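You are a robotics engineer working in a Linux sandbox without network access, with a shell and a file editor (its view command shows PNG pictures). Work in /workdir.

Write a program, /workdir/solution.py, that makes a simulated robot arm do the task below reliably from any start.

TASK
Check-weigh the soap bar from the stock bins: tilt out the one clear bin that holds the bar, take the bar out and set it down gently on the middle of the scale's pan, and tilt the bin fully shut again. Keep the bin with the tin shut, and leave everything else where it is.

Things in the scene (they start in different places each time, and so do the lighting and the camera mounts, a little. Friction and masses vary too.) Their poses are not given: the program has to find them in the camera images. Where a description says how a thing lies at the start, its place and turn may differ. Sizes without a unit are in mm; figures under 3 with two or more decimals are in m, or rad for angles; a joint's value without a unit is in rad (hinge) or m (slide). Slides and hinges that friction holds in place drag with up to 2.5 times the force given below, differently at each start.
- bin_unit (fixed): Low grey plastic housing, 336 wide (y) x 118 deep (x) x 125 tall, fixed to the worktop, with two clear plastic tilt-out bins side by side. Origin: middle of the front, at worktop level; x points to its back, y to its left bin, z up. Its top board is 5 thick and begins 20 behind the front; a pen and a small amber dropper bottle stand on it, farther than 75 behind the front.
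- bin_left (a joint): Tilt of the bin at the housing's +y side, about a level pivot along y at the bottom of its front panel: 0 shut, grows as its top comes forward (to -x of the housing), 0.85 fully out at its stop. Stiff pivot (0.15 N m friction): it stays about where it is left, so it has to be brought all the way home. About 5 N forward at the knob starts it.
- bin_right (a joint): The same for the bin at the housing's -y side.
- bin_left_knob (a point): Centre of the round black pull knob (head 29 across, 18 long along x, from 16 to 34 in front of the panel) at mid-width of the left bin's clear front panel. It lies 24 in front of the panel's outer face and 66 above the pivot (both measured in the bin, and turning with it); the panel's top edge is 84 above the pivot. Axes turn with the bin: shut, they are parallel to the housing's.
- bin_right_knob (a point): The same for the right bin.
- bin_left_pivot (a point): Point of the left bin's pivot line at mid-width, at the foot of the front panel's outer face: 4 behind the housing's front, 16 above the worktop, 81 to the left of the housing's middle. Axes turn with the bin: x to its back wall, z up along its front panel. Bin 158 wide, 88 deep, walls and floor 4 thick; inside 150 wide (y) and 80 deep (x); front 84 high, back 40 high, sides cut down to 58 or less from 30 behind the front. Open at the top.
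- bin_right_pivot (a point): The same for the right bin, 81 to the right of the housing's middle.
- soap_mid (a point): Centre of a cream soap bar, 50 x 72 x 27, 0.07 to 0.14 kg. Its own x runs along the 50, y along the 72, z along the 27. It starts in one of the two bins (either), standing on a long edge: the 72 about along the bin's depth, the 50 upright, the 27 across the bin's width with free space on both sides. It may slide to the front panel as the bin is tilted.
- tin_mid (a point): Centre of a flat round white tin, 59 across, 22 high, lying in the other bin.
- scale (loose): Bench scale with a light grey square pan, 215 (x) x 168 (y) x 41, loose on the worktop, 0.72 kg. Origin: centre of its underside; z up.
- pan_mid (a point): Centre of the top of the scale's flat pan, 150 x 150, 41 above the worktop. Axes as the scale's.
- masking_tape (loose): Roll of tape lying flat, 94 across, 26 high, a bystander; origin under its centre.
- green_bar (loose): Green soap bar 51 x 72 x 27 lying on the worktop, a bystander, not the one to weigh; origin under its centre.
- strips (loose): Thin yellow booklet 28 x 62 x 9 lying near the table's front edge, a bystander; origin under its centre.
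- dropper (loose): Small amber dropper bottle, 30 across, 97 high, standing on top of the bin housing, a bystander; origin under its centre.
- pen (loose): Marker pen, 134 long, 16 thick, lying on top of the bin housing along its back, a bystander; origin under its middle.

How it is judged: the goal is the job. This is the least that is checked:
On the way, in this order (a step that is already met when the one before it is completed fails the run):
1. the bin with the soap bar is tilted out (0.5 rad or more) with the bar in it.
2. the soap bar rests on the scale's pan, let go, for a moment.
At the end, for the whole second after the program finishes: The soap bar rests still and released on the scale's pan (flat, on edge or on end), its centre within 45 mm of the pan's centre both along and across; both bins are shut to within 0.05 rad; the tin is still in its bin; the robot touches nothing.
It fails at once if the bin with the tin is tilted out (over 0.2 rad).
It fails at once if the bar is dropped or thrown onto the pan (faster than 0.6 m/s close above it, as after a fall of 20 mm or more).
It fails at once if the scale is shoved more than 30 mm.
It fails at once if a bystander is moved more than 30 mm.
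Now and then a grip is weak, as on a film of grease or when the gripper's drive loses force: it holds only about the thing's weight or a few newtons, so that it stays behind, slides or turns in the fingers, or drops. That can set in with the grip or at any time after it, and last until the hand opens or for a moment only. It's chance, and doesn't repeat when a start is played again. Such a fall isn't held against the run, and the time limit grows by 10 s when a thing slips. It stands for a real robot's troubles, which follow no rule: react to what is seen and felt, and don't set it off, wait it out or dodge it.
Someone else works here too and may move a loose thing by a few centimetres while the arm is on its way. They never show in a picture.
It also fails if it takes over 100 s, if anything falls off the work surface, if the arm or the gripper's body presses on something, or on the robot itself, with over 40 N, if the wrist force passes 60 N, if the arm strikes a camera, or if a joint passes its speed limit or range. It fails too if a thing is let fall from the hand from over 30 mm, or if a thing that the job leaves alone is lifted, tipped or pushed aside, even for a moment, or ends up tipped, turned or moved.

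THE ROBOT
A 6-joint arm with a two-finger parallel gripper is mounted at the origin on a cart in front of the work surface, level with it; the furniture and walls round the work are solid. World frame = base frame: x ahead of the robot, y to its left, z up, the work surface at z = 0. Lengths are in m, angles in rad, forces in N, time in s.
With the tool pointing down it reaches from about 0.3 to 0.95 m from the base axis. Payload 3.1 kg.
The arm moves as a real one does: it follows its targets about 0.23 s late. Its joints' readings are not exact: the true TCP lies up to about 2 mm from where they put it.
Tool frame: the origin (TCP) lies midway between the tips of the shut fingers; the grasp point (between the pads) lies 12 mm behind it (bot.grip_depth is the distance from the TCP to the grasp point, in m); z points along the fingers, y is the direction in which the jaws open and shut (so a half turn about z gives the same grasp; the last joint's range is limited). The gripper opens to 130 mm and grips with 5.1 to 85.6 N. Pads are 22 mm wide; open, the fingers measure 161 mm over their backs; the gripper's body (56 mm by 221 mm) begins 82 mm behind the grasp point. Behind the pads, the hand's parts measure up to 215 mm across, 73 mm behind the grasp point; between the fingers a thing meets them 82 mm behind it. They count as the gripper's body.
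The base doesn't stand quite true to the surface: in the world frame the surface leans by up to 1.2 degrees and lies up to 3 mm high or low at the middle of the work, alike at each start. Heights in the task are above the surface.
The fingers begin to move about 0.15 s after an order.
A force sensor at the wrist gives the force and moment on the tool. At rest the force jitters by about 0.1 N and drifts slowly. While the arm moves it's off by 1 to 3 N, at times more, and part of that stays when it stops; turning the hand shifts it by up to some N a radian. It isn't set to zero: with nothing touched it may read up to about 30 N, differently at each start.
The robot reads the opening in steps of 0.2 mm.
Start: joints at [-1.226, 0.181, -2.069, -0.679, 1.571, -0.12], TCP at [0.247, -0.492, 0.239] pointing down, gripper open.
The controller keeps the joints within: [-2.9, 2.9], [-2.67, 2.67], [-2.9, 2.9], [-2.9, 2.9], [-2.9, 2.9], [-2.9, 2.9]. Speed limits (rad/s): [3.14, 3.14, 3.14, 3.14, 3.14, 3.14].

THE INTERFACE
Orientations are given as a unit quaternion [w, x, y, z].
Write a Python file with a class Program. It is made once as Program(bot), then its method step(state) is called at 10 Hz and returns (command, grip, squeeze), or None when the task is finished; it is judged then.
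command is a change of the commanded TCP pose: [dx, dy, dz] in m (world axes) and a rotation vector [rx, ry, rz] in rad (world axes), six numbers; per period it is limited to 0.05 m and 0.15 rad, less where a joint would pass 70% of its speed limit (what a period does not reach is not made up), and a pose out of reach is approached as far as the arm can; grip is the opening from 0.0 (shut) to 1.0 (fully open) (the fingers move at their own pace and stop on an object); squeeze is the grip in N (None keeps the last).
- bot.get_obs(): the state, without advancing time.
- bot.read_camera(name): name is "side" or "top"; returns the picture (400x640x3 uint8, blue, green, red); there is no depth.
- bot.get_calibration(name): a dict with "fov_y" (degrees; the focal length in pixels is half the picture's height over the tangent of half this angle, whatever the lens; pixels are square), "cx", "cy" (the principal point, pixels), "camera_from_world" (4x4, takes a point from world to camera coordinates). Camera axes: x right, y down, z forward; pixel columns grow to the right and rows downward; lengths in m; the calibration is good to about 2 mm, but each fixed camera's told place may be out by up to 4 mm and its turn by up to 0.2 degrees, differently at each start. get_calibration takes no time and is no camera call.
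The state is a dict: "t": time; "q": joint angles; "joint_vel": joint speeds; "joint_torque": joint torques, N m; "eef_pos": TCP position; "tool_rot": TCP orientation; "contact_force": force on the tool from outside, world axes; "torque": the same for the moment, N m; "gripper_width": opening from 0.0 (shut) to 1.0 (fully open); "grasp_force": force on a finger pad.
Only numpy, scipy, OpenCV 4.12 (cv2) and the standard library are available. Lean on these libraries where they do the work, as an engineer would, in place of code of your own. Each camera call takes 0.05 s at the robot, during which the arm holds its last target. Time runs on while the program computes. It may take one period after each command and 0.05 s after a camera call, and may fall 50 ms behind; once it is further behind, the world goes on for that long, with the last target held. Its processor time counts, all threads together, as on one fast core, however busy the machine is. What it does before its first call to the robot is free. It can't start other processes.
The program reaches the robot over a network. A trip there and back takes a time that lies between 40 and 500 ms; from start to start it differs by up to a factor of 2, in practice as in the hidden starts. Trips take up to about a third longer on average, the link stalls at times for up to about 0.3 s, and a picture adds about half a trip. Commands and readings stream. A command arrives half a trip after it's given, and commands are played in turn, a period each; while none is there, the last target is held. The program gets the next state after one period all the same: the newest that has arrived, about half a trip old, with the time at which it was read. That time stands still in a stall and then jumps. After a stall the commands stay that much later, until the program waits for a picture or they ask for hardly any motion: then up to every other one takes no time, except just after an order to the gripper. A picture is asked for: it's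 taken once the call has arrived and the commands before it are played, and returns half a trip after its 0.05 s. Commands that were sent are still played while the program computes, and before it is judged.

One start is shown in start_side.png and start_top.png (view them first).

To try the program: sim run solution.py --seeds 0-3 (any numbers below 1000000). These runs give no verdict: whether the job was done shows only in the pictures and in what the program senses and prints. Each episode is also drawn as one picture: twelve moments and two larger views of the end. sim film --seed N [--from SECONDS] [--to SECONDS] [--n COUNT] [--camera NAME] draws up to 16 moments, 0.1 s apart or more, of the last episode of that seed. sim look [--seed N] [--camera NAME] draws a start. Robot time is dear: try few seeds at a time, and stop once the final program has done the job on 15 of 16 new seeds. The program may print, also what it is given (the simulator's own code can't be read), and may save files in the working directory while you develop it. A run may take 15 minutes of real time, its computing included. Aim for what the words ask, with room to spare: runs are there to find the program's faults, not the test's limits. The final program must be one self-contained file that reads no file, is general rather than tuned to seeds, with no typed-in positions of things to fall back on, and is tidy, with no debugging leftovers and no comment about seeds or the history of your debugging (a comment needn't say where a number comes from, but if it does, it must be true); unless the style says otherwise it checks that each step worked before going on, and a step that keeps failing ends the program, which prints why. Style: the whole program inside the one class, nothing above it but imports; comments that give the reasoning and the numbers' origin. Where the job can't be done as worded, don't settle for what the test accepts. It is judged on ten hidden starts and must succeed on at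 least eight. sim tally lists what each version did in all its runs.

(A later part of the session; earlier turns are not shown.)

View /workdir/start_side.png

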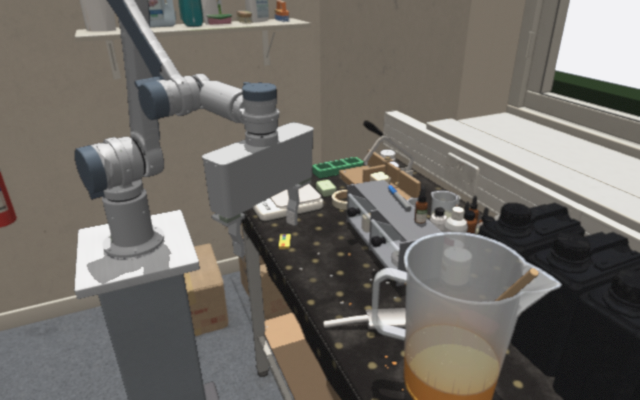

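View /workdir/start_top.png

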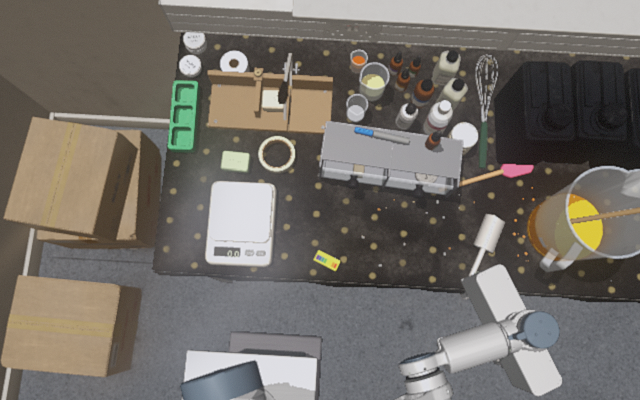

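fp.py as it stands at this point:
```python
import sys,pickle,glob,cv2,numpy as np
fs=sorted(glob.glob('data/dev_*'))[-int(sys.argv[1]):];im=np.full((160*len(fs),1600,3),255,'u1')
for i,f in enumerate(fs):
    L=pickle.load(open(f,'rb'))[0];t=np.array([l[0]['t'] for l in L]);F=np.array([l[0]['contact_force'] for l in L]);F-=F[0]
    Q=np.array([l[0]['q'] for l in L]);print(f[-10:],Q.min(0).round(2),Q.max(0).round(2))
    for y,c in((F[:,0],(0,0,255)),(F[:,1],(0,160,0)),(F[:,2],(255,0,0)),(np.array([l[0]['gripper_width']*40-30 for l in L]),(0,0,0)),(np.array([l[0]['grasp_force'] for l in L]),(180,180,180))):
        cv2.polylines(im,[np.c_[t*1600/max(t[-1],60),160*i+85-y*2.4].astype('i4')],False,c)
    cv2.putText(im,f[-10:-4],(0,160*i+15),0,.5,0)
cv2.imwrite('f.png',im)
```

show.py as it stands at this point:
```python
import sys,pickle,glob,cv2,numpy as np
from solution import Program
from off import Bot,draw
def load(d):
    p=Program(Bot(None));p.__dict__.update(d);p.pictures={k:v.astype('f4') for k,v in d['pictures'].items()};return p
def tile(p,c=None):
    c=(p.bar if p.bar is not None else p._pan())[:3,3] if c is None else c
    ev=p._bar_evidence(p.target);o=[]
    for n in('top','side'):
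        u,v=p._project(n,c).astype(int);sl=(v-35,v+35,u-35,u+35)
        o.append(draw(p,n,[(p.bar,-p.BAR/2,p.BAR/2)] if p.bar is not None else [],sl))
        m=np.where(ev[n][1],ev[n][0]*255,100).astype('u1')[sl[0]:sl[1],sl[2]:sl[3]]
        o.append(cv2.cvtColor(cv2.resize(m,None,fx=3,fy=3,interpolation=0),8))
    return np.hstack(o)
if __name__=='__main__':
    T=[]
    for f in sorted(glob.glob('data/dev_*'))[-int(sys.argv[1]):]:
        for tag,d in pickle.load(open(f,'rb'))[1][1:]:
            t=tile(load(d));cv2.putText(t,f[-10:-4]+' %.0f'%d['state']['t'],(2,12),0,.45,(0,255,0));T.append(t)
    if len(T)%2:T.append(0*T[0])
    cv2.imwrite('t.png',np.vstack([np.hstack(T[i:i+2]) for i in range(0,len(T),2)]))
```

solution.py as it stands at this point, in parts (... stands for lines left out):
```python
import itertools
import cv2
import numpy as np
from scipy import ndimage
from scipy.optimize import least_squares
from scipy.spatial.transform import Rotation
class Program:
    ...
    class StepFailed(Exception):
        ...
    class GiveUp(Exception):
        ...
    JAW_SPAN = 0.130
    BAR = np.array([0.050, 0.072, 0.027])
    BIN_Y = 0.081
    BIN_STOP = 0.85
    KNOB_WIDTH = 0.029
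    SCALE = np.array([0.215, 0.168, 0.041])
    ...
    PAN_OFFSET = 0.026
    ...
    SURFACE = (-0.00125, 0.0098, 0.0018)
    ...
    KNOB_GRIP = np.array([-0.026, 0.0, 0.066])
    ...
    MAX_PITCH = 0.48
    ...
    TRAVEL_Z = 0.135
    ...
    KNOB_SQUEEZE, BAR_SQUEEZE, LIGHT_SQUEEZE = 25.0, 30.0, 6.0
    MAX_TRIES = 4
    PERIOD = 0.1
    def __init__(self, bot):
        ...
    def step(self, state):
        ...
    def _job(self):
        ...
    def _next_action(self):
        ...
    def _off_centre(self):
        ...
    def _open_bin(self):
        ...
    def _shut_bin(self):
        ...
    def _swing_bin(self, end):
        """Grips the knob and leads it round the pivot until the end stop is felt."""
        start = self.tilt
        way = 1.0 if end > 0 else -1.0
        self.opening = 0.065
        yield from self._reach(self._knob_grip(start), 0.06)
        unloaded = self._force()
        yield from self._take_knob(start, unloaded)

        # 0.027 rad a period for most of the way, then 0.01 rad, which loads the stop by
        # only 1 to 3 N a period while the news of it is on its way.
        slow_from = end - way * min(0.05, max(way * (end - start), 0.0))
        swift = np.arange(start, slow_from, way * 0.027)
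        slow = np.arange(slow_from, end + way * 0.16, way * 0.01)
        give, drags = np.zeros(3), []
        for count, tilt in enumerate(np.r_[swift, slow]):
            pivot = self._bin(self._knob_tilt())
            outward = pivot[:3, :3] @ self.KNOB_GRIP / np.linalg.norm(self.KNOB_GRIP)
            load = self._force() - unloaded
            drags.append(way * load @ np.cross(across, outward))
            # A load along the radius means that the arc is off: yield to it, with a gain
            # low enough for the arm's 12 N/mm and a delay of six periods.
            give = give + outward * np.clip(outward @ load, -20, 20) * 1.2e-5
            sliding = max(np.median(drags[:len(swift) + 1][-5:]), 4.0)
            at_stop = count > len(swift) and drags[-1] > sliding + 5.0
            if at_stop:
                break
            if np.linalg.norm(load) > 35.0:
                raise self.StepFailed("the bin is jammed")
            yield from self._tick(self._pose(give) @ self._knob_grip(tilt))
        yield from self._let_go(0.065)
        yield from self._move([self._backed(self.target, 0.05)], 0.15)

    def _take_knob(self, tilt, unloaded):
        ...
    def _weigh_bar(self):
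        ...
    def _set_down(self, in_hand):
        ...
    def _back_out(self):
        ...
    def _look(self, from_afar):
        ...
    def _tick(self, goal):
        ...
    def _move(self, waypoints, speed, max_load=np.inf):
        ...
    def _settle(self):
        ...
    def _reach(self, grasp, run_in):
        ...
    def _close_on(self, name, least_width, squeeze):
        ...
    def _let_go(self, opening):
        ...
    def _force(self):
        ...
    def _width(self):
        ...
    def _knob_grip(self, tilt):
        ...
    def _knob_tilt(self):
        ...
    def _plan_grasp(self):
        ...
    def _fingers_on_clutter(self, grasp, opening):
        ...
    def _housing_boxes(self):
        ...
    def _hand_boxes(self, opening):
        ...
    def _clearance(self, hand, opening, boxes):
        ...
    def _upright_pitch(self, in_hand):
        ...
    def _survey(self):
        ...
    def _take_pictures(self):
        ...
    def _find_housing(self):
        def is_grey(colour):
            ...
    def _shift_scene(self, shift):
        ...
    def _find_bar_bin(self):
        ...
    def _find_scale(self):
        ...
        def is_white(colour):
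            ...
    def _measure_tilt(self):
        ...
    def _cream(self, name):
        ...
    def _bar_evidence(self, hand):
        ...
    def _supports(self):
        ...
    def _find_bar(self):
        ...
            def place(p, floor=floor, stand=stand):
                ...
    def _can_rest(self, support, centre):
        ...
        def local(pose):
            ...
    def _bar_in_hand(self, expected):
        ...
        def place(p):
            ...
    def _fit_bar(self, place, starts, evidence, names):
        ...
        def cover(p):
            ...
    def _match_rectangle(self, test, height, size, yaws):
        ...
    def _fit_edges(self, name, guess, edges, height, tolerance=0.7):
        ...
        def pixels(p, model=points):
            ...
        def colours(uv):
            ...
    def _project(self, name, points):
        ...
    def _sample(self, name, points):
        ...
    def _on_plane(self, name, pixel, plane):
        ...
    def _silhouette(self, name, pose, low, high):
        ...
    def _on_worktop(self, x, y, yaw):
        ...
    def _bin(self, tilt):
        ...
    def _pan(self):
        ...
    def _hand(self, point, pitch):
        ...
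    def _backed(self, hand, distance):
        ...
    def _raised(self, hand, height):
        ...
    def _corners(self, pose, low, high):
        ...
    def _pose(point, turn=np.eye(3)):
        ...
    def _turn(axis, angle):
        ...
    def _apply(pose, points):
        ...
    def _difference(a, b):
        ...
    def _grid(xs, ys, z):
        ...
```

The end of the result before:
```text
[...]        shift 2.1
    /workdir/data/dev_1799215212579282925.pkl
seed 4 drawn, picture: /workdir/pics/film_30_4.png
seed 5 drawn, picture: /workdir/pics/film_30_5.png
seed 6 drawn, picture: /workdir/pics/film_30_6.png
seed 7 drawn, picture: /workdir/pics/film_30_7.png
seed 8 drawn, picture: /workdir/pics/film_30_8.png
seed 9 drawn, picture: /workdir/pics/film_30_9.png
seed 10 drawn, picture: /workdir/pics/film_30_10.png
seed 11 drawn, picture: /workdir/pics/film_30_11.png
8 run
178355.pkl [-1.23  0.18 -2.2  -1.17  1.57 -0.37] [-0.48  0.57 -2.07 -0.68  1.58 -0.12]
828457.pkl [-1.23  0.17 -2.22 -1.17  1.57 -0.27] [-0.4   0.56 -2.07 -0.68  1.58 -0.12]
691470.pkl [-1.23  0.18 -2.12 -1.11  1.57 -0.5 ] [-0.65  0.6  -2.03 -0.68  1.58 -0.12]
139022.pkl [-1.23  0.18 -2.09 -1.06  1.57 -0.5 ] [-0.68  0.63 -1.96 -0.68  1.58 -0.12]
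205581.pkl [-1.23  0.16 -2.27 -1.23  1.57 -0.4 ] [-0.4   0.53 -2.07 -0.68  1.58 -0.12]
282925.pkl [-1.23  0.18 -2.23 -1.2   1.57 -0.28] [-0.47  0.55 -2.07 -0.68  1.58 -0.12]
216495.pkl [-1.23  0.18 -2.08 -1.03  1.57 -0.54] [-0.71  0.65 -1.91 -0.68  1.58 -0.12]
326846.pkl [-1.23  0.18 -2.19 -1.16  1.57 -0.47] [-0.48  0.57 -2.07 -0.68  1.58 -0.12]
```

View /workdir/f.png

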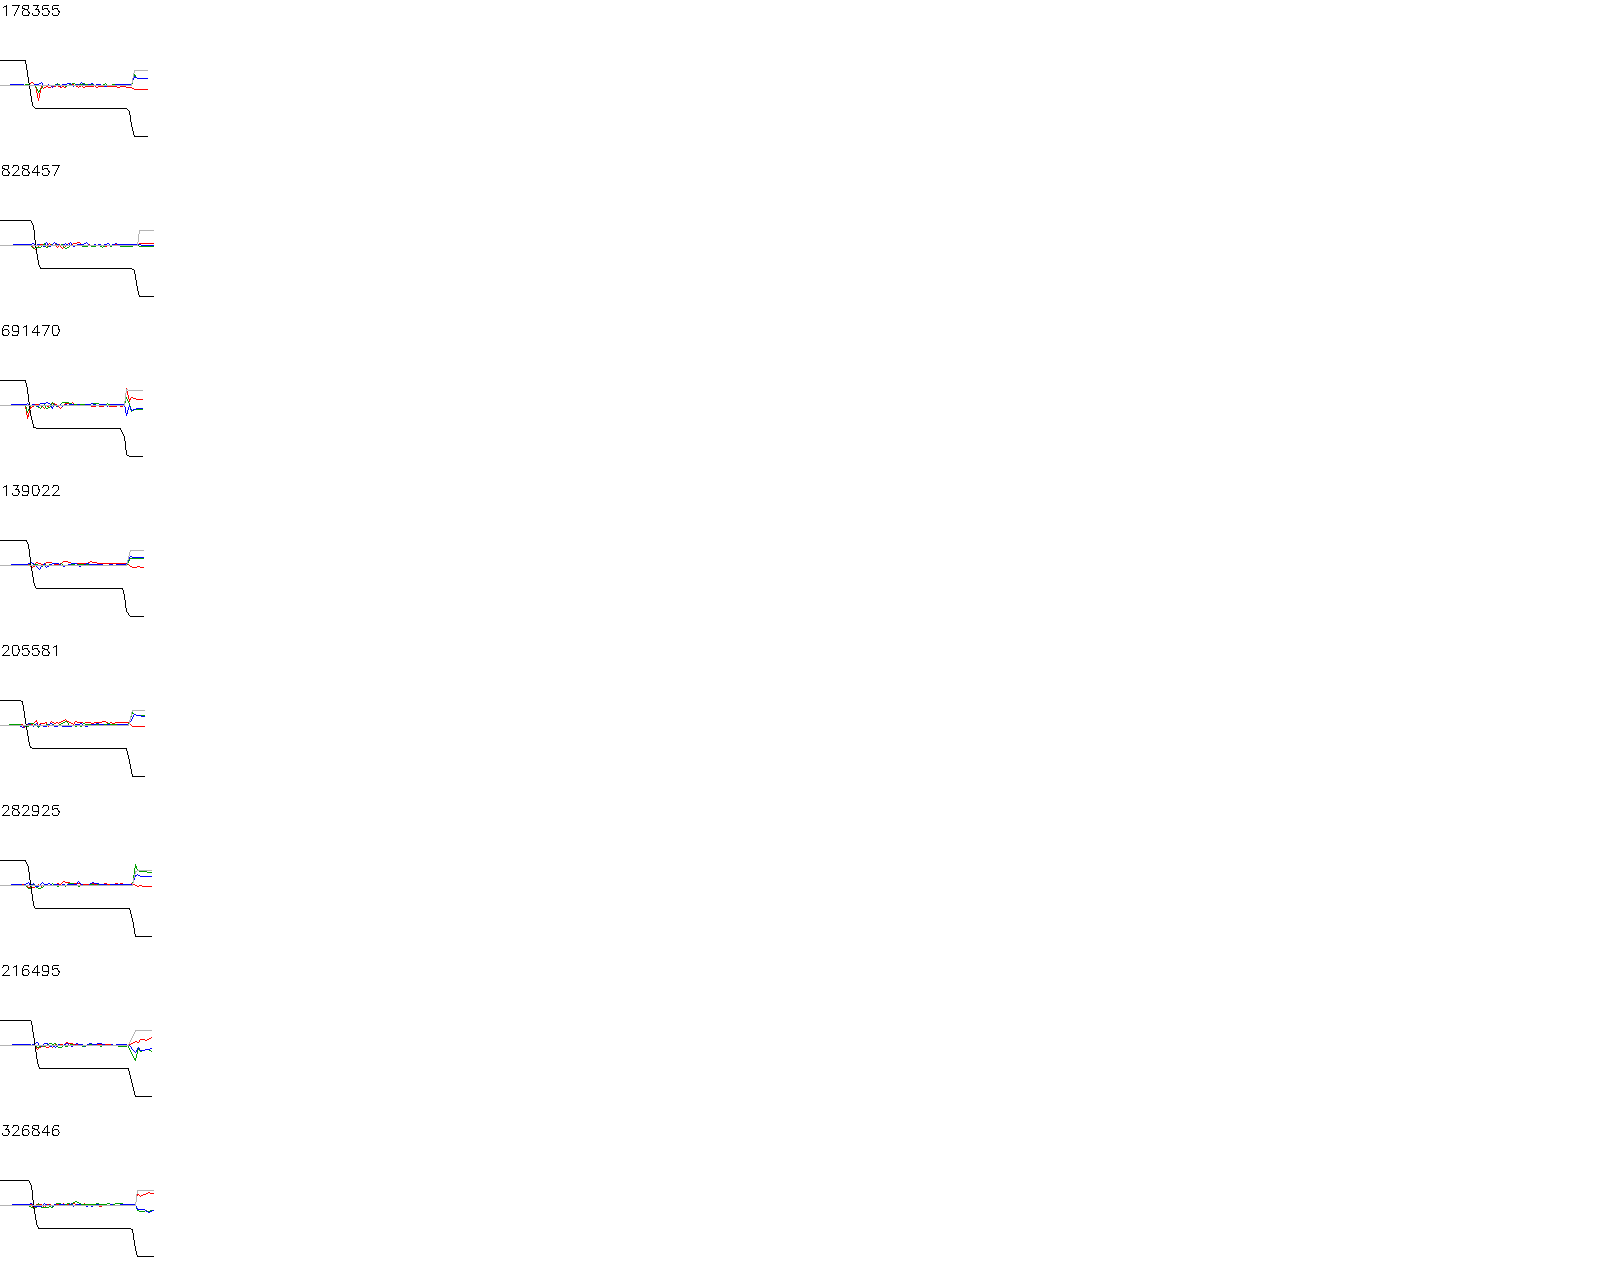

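```bash
cd /workdir; sed -i 's/np.cross(across, outward))/np.cross(self.housing[:3, 1], outward))/' solution.py
cat > lint.py <<'E'
import symtable,builtins,re
src=open('solution.py').read();top=symtable.symtable(src,'s','exec');g={s.get_name() for s in top.get_symbols()}|set(dir(builtins))
def w(t):
    for s in t.get_symbols():
        if s.is_global() and s.get_name() not in g: print('undefined',t.get_name(),s.get_name())
    for c in t.get_children(): w(c)
w(top)
for n in set(re.findall(r'self\.(_\w+)',src))^set(re.findall(r'def (_[a-z]\w+)',src)):print('method',n)
for i,l in enumerate(src.split('\n')):
    if len(l)>100:print('long',i+1,len(l))
E
python3 lint.py; sim run dev.py --seeds 4-9;python3 fp.py 6
```

View /workdir/f.png

```text
long 390 105
long 462 102
long 571 103
long 742 104
seed 4: ran (44.41 s, 0.32 s of it while the program computed)
  peaks (forces smoothed over 0.04 s; joint_speed as a share of its limit): {'wrist_N': 31.62, 'joint_speed': 0.36}
  printed:
    side -1 pan [0.461 0.073]
       shift 0.7
       10.2 knob at 0.870
    13.9 look tilt 0.850 True bin [0.041 0.003 0.025] 0.93 0.71 0.65 0.35 0.35 0.3 pan [0.461 0.074]
    21.8 held True 0.82 [-0.002 -0.     0.019] pan [0.461 0.074]
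       26.4 let go z 0.0316
    30.4 look tilt 0.850 True pan [0.001 0.001 0.025] 0.36 0.34 0.3 0.79 0.57 0.54 pan [0.461 0.074]
       shift 0.0
       39.5 knob at -0.024
    42.9 look tilt 0.000 True pan [0.001 0.    0.025] 0.36 0.34 0.3 0.81 0.58 0.55 pan [0.461 0.074]
    Done: the bar is 1 mm from the pan's centre and its bin is shut (tilt 0.000 rad).
    /workdir/data/dev_1799215357282600824.pkl
seed 5: ran (47.2 s, 0.42 s of it while the program computed)
  peaks (forces smoothed over 0.04 s; joint_speed as a share of its limit): {'wrist_N': 22.5, 'joint_speed': 0.53}
  printed:
    side 1 pan [0.483 0.1  ]
       shift -0.2
       10.8 knob at 0.856
    14.5 look tilt 0.855 True bin [ 0.041 -0.001  0.025] 0.57 0.52 0.48 0.19 0.16 0.21 pan [0.483 0.099]
    22.7 held True 0.0 [-0.006 -0.006  0.035] pan [0.483 0.099]
       28.4 let go z 0.0253
    32.6 look tilt 0.855 True pan [-0.003  0.     0.014] 0.14 0.14 0.12 0.68 0.63 0.71 0.19 0.16 0.21 pan [0.483 0.099]
       shift -0.1
       42.1 knob at 0.009
    45.7 look tilt 0.000 True pan [-0.003  0.     0.013] 0.14 0.14 0.12 0.67 0.62 0.71 0.19 0.16 0.21 pan [0.483 0.099]
    Done: the bar is 3 mm from the pan's centre and its bin is shut (tilt 0.000 rad).
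    /workdir/data/dev_1799215363826562054.pkl
seed 6: ran (47.08 s, 0.43 s of it while the program computed)
  peaks (forces smoothed over 0.04 s; joint_speed as a share of its limit): {'wrist_N': 27.63, 'joint_speed': 0.52}
  printed:
    side 1 pan [0.472 0.098]
       shift 1.0
       10.4 knob at 0.835
    14.0 look tilt 0.855 True bin [0.041 0.004 0.025] 0.89 0.67 0.59 0.33 0.31 0.39 pan [0.472 0.099]
    22.2 held True 0.91 [-0.002 -0.003  0.001] pan [0.472 0.098]
       28.5 let go z 0.0224
    32.8 look tilt 0.860 True pan [0.001 0.001 0.025] 0.85 0.68 0.59 0.34 0.34 0.46 pan [0.472 0.099]
       shift 0.1
       42.0 knob at 0.003
    45.6 look tilt 0.000 True pan [0.    0.    0.025] 0.85 0.68 0.58 0.35 0.35 0.46 pan [0.472 0.099]
    Done: the bar is 0 mm from the pan's centre and its bin is shut (tilt 0.000 rad).
    /workdir/data/dev_1799215359391783947.pkl
seed 7: ran (45.39 s, 0.33 s of it while the program computed)
  peaks (forces smoothed over 0.04 s; joint_speed as a share of its limit): {'wrist_N': 20.82, 'joint_speed': 0.37}
  printed:
    side -1 pan [0.471 0.122]
       shift -1.4
       10.1 knob at 0.853
    13.8 look tilt 0.865 True bin [ 0.042 -0.002  0.025] 0.88 0.69 0.58 pan [0.471 0.121]
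    21.5 held True 0.77 [-0.004 -0.004  0.044] pan [0.471 0.121]
       27.8 let go z 0.0243
    31.9 look tilt 0.865 True pan [-0.003  0.     0.025] 0.2 0.2 0.18 0.72 0.61 0.56 pan [0.471 0.121]
       shift 0.1
       40.6 knob at -0.010
    43.9 look tilt -0.005 True pan [-0.003  0.     0.025] 0.72 0.59 0.55 pan [0.471 0.121]
    Done: the bar is 3 mm from the pan's centre and its bin is shut (tilt 0.000 rad).
    /workdir/data/dev_1799215354631373160.pkl
seed 8: ran (17.39 s, 0.47 s of it while the program computed)
  peaks (forces smoothed over 0.04 s; joint_speed as a share of its limit): {'wrist_N': 22.04, 'joint_speed': 0.58}
  printed:
    side 1 pan [0.472 0.103]
       shift 1.3
       10.1 knob at 0.842
    13.6 look tilt 0.860 False bin  0.35 0.35 0.37 0.26 0.23 0.34 0.12 0.12 0.2 0.19 0.14 0.18 0.18 0.17 0.19 0.2 0.14 0.29 0.14 0.15 0.16 0.4 0.28 0.38 pan [0.472 0.104]
    15.9 look tilt 0.860 False bin  0.36 0.34 0.37 0.25 0.22 0.32 0.42 0.3 0.39 0.31 0.23 0.38 pan [0.472 0.104]
    Giving up: the bar cannot be seen.
    /workdir/data/dev_1799215400237747211.pkl
seed 9: ran (49.38 s, 0.54 s of it while the program computed)
  peaks (forces smoothed over 0.04 s; joint_speed as a share of its limit): {'wrist_N': 25.84, 'joint_speed': 0.5}
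  printed:
    side 1 pan [0.489 0.076]
       shift -3.1
       10.4 knob at 0.845
    14.2 look tilt 0.855 True bin [0.042 0.009 0.025] 0.9 0.7 0.62 pan [0.489 0.073]
    22.6 held True 0.77 [-0.003 -0.004  0.026] pan [0.489 0.073]
       28.6 let go z 0.0232
    33.0 look tilt 0.850 True pan [ 0.    -0.002  0.025] 0.55 0.45 0.44 pan [0.489 0.073]
       shift -0.0
       41.8 knob at -0.002
    45.4 look tilt 0.000 False pan  0.5 0.4 0.4 0.21 0.21 0.21 pan [0.489 0.073]
    47.9 look tilt 0.000 False pan  0.42 0.35 0.35 pan [0.489 0.073]
    Giving up: the bar cannot be seen.
    /workdir/data/dev_1799215474783762192.pkl
seed 4 drawn, picture: /workdir/pics/film_36_4.png
seed 5 drawn, picture: /workdir/pics/film_36_5.png
seed 6 drawn, picture: /workdir/pics/film_36_6.png
seed 7 drawn, picture: /workdir/pics/film_36_7.png
seed 8 drawn, picture: /workdir/pics/film_36_8.png
seed 9 drawn, picture: /workdir/pics/film_36_9.png
6 run
373160.pkl [-1.23  0.18 -2.52 -2.3   1.38 -0.7 ] [ 0.1   1.   -2.02 -0.47  1.91  0.09]
600824.pkl [-1.23  0.18 -2.45 -2.24  1.39 -0.68] [ 0.01  0.99 -1.93 -0.5   1.9   0.01]
783947.pkl [-1.23  0.18 -2.63 -2.53  1.42 -0.81] [ 0.06  1.08 -2.07 -0.48  1.83  0.05]
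562054.pkl [-1.23  0.17 -2.66 -2.62  1.42 -0.71] [ 0.06  1.12 -2.06 -0.46  1.77  0.05]
747211.pkl [-1.39  0.11 -2.73 -2.66  1.57 -1.39] [-0.4   1.13 -2.07 -0.68  1.85 -0.12]
762192.pkl [-1.39  0.11 -2.59 -2.41  1.4  -1.39] [ 0.01  1.03 -2.05 -0.46  1.89  0.01]
```

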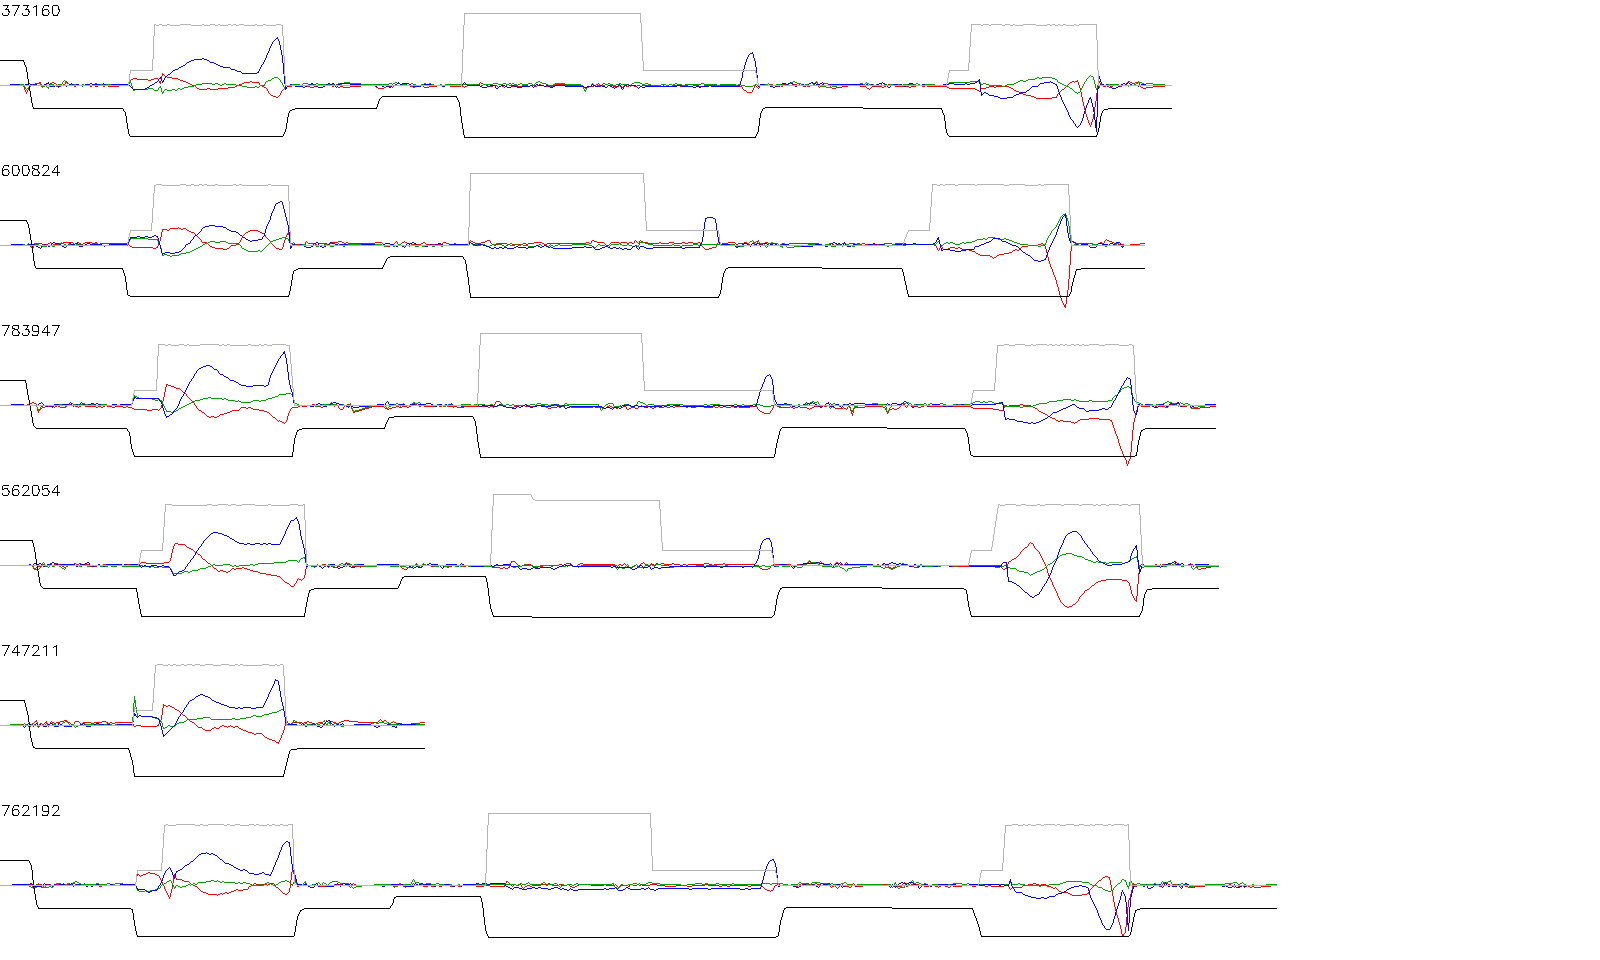

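```bash
cd /workdir; python3 show.py 3; cat > c2.py <<'E'
from show import *
for f in sorted(glob.glob('data/dev_*')):
    S=pickle.load(open(f,'rb'))[1]
    if len(S)<2: continue
    p=load(S[0][1]);patch=p._grid(np.linspace(-.05,.05,11),np.linspace(-.05,.05,11),0)
    w=np.median(p._sample('top',p._apply(p._pan(),patch)),axis=(0,1))
    def ch(c): c=np.median(c.reshape(-1,3),0); return '[%3d b%.3f r%.3f]'%(c[1],c[0]/c[1],c[2]/c[1])
    hp=p._apply(p.housing,p._grid(np.linspace(.03,.06,5),np.linspace(-.1,.1,11),.125))
    print(f[-10:],'pan',ch(w),'hous',ch(p._sample('top',hp)),ch(p._sample('side',hp)))
    for tag,d in S[1:4]:
        p=load(d)
        B=p.bar
        if B is None: B=p._bin(.85)@p._pose([.041,0,.029],np.roll(np.eye(3),1,axis=1))
        up=np.sign(B[2,0]);sd=-np.sign(B[1,2])
        topf=p._apply(B,p._grid([0.025*up],np.linspace(-.02,.02,9),0));sf=p._apply(B,p._grid(np.linspace(-.01,.01,3),np.array([-.028,-.024,.0,.025]),.0135*sd))
        print('     ',tag,p.support,'top',ch(p._sample('top',topf)),'side',ch(p._sample('side',sf)))
E
python3 c2.py
```

View /workdir/t.png

```text
987054.pkl pan [217 b1.016 r0.998] hous [159 b1.033 r1.011] [147 b1.029 r1.014]
      look bin top [208 b0.887 r1.056] side [127 b0.870 r1.072]
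      held bin top [186 b0.906 r1.058] side [121 b0.866 r1.074]
      look bin top [163 b1.013 r0.980] side [147 b1.006 r0.986]
900092.pkl pan [236 b0.993 r1.019] hous [176 b1.038 r1.025] [164 b1.037 r1.031]
      look bin top [190 b0.897 r1.064] side [121 b0.874 r1.072]
      held bin top [228 b0.914 r1.050] side [120 b0.881 r1.071]
      look pan top [227 b0.913 r1.050] side [ 99 b1.009 r1.000]
522945.pkl pan [222 b0.977 r1.023] hous [153 b0.994 r1.019] [153 b1.005 r1.004]
      look bin top [200 b0.881 r1.062] side [146 b0.874 r1.064]
      held bin top [230 b0.898 r1.055] side [145 b0.875 r1.061]
      look worktop top [234 b0.901 r1.053] side [122 b1.015 r0.984]
941839.pkl pan [218 b0.957 r1.031] hous [161 b0.993 r1.010] [152 b1.001 r1.000]
      look bin top [192 b0.854 r1.074] side [167 b0.845 r1.098]
      held bin top [235 b0.881 r1.062] side [157 b0.898 r1.075]
      look worktop top [232 b0.880 r1.062] side [110 b0.980 r1.008]
373160.pkl pan [224 b1.011 r1.009] hous [159 b1.006 r0.982] [148 b0.997 r0.957]
      look bin top [193 b0.890 r1.064] side [108 b0.887 r1.055]
      held bin top [218 b0.896 r1.055] side [107 b0.881 r1.064]
      look pan top [227 b0.936 r1.009] side [ 87 b0.995 r0.983]
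600824.pkl pan [217 b1.016 r0.998] hous [159 b1.033 r1.011] [147 b1.029 r1.014]
      look bin top [208 b0.887 r1.057] side [127 b0.869 r1.073]
      held bin top [187 b0.890 r1.059] side [121 b0.861 r1.074]
      look pan top [228 b0.983 r0.998] side [107 b0.917 r1.045]
783947.pkl pan [213 b1.016 r1.013] hous [173 b1.041 r0.994] [160 b1.062 r0.982]
      look bin top [191 b0.898 r1.059] side [142 b0.890 r1.068]
      held bin top [185 b0.905 r1.060] side [140 b0.893 r1.072]
      look pan top [217 b0.996 r1.013] side [112 b0.967 r1.034]
562054.pkl pan [217 b1.029 r0.997] hous [169 b0.986 r1.025] [162 b0.972 r1.022]
      look bin top [201 b0.871 r1.079] side [124 b0.852 r1.092]
      held bin top [224 b0.923 r0.997] side [119 b0.850 r1.081]
      look pan top [224 b1.030 r0.996] side [ 74 b0.995 r1.026]
747211.pkl pan [219 b1.034 r0.990] hous [179 b0.983 r1.019] [163 b0.979 r1.011]
      look bin top [205 b0.856 r1.084] side [135 b0.842 r1.101]
      look bin top [203 b0.853 r1.083] side [135 b0.843 r1.105]
762192.pkl pan [220 b1.008 r1.008] hous [182 b1.000 r1.022] [157 b1.000 r1.023]
      look bin top [181 b0.873 r1.068] side [118 b0.883 r1.076]
      held bin top [172 b0.875 r1.070] side [114 b0.884 r1.068]
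      look pan top [224 b0.942 r1.007] side [ 96 b0.992 r1.014]
```

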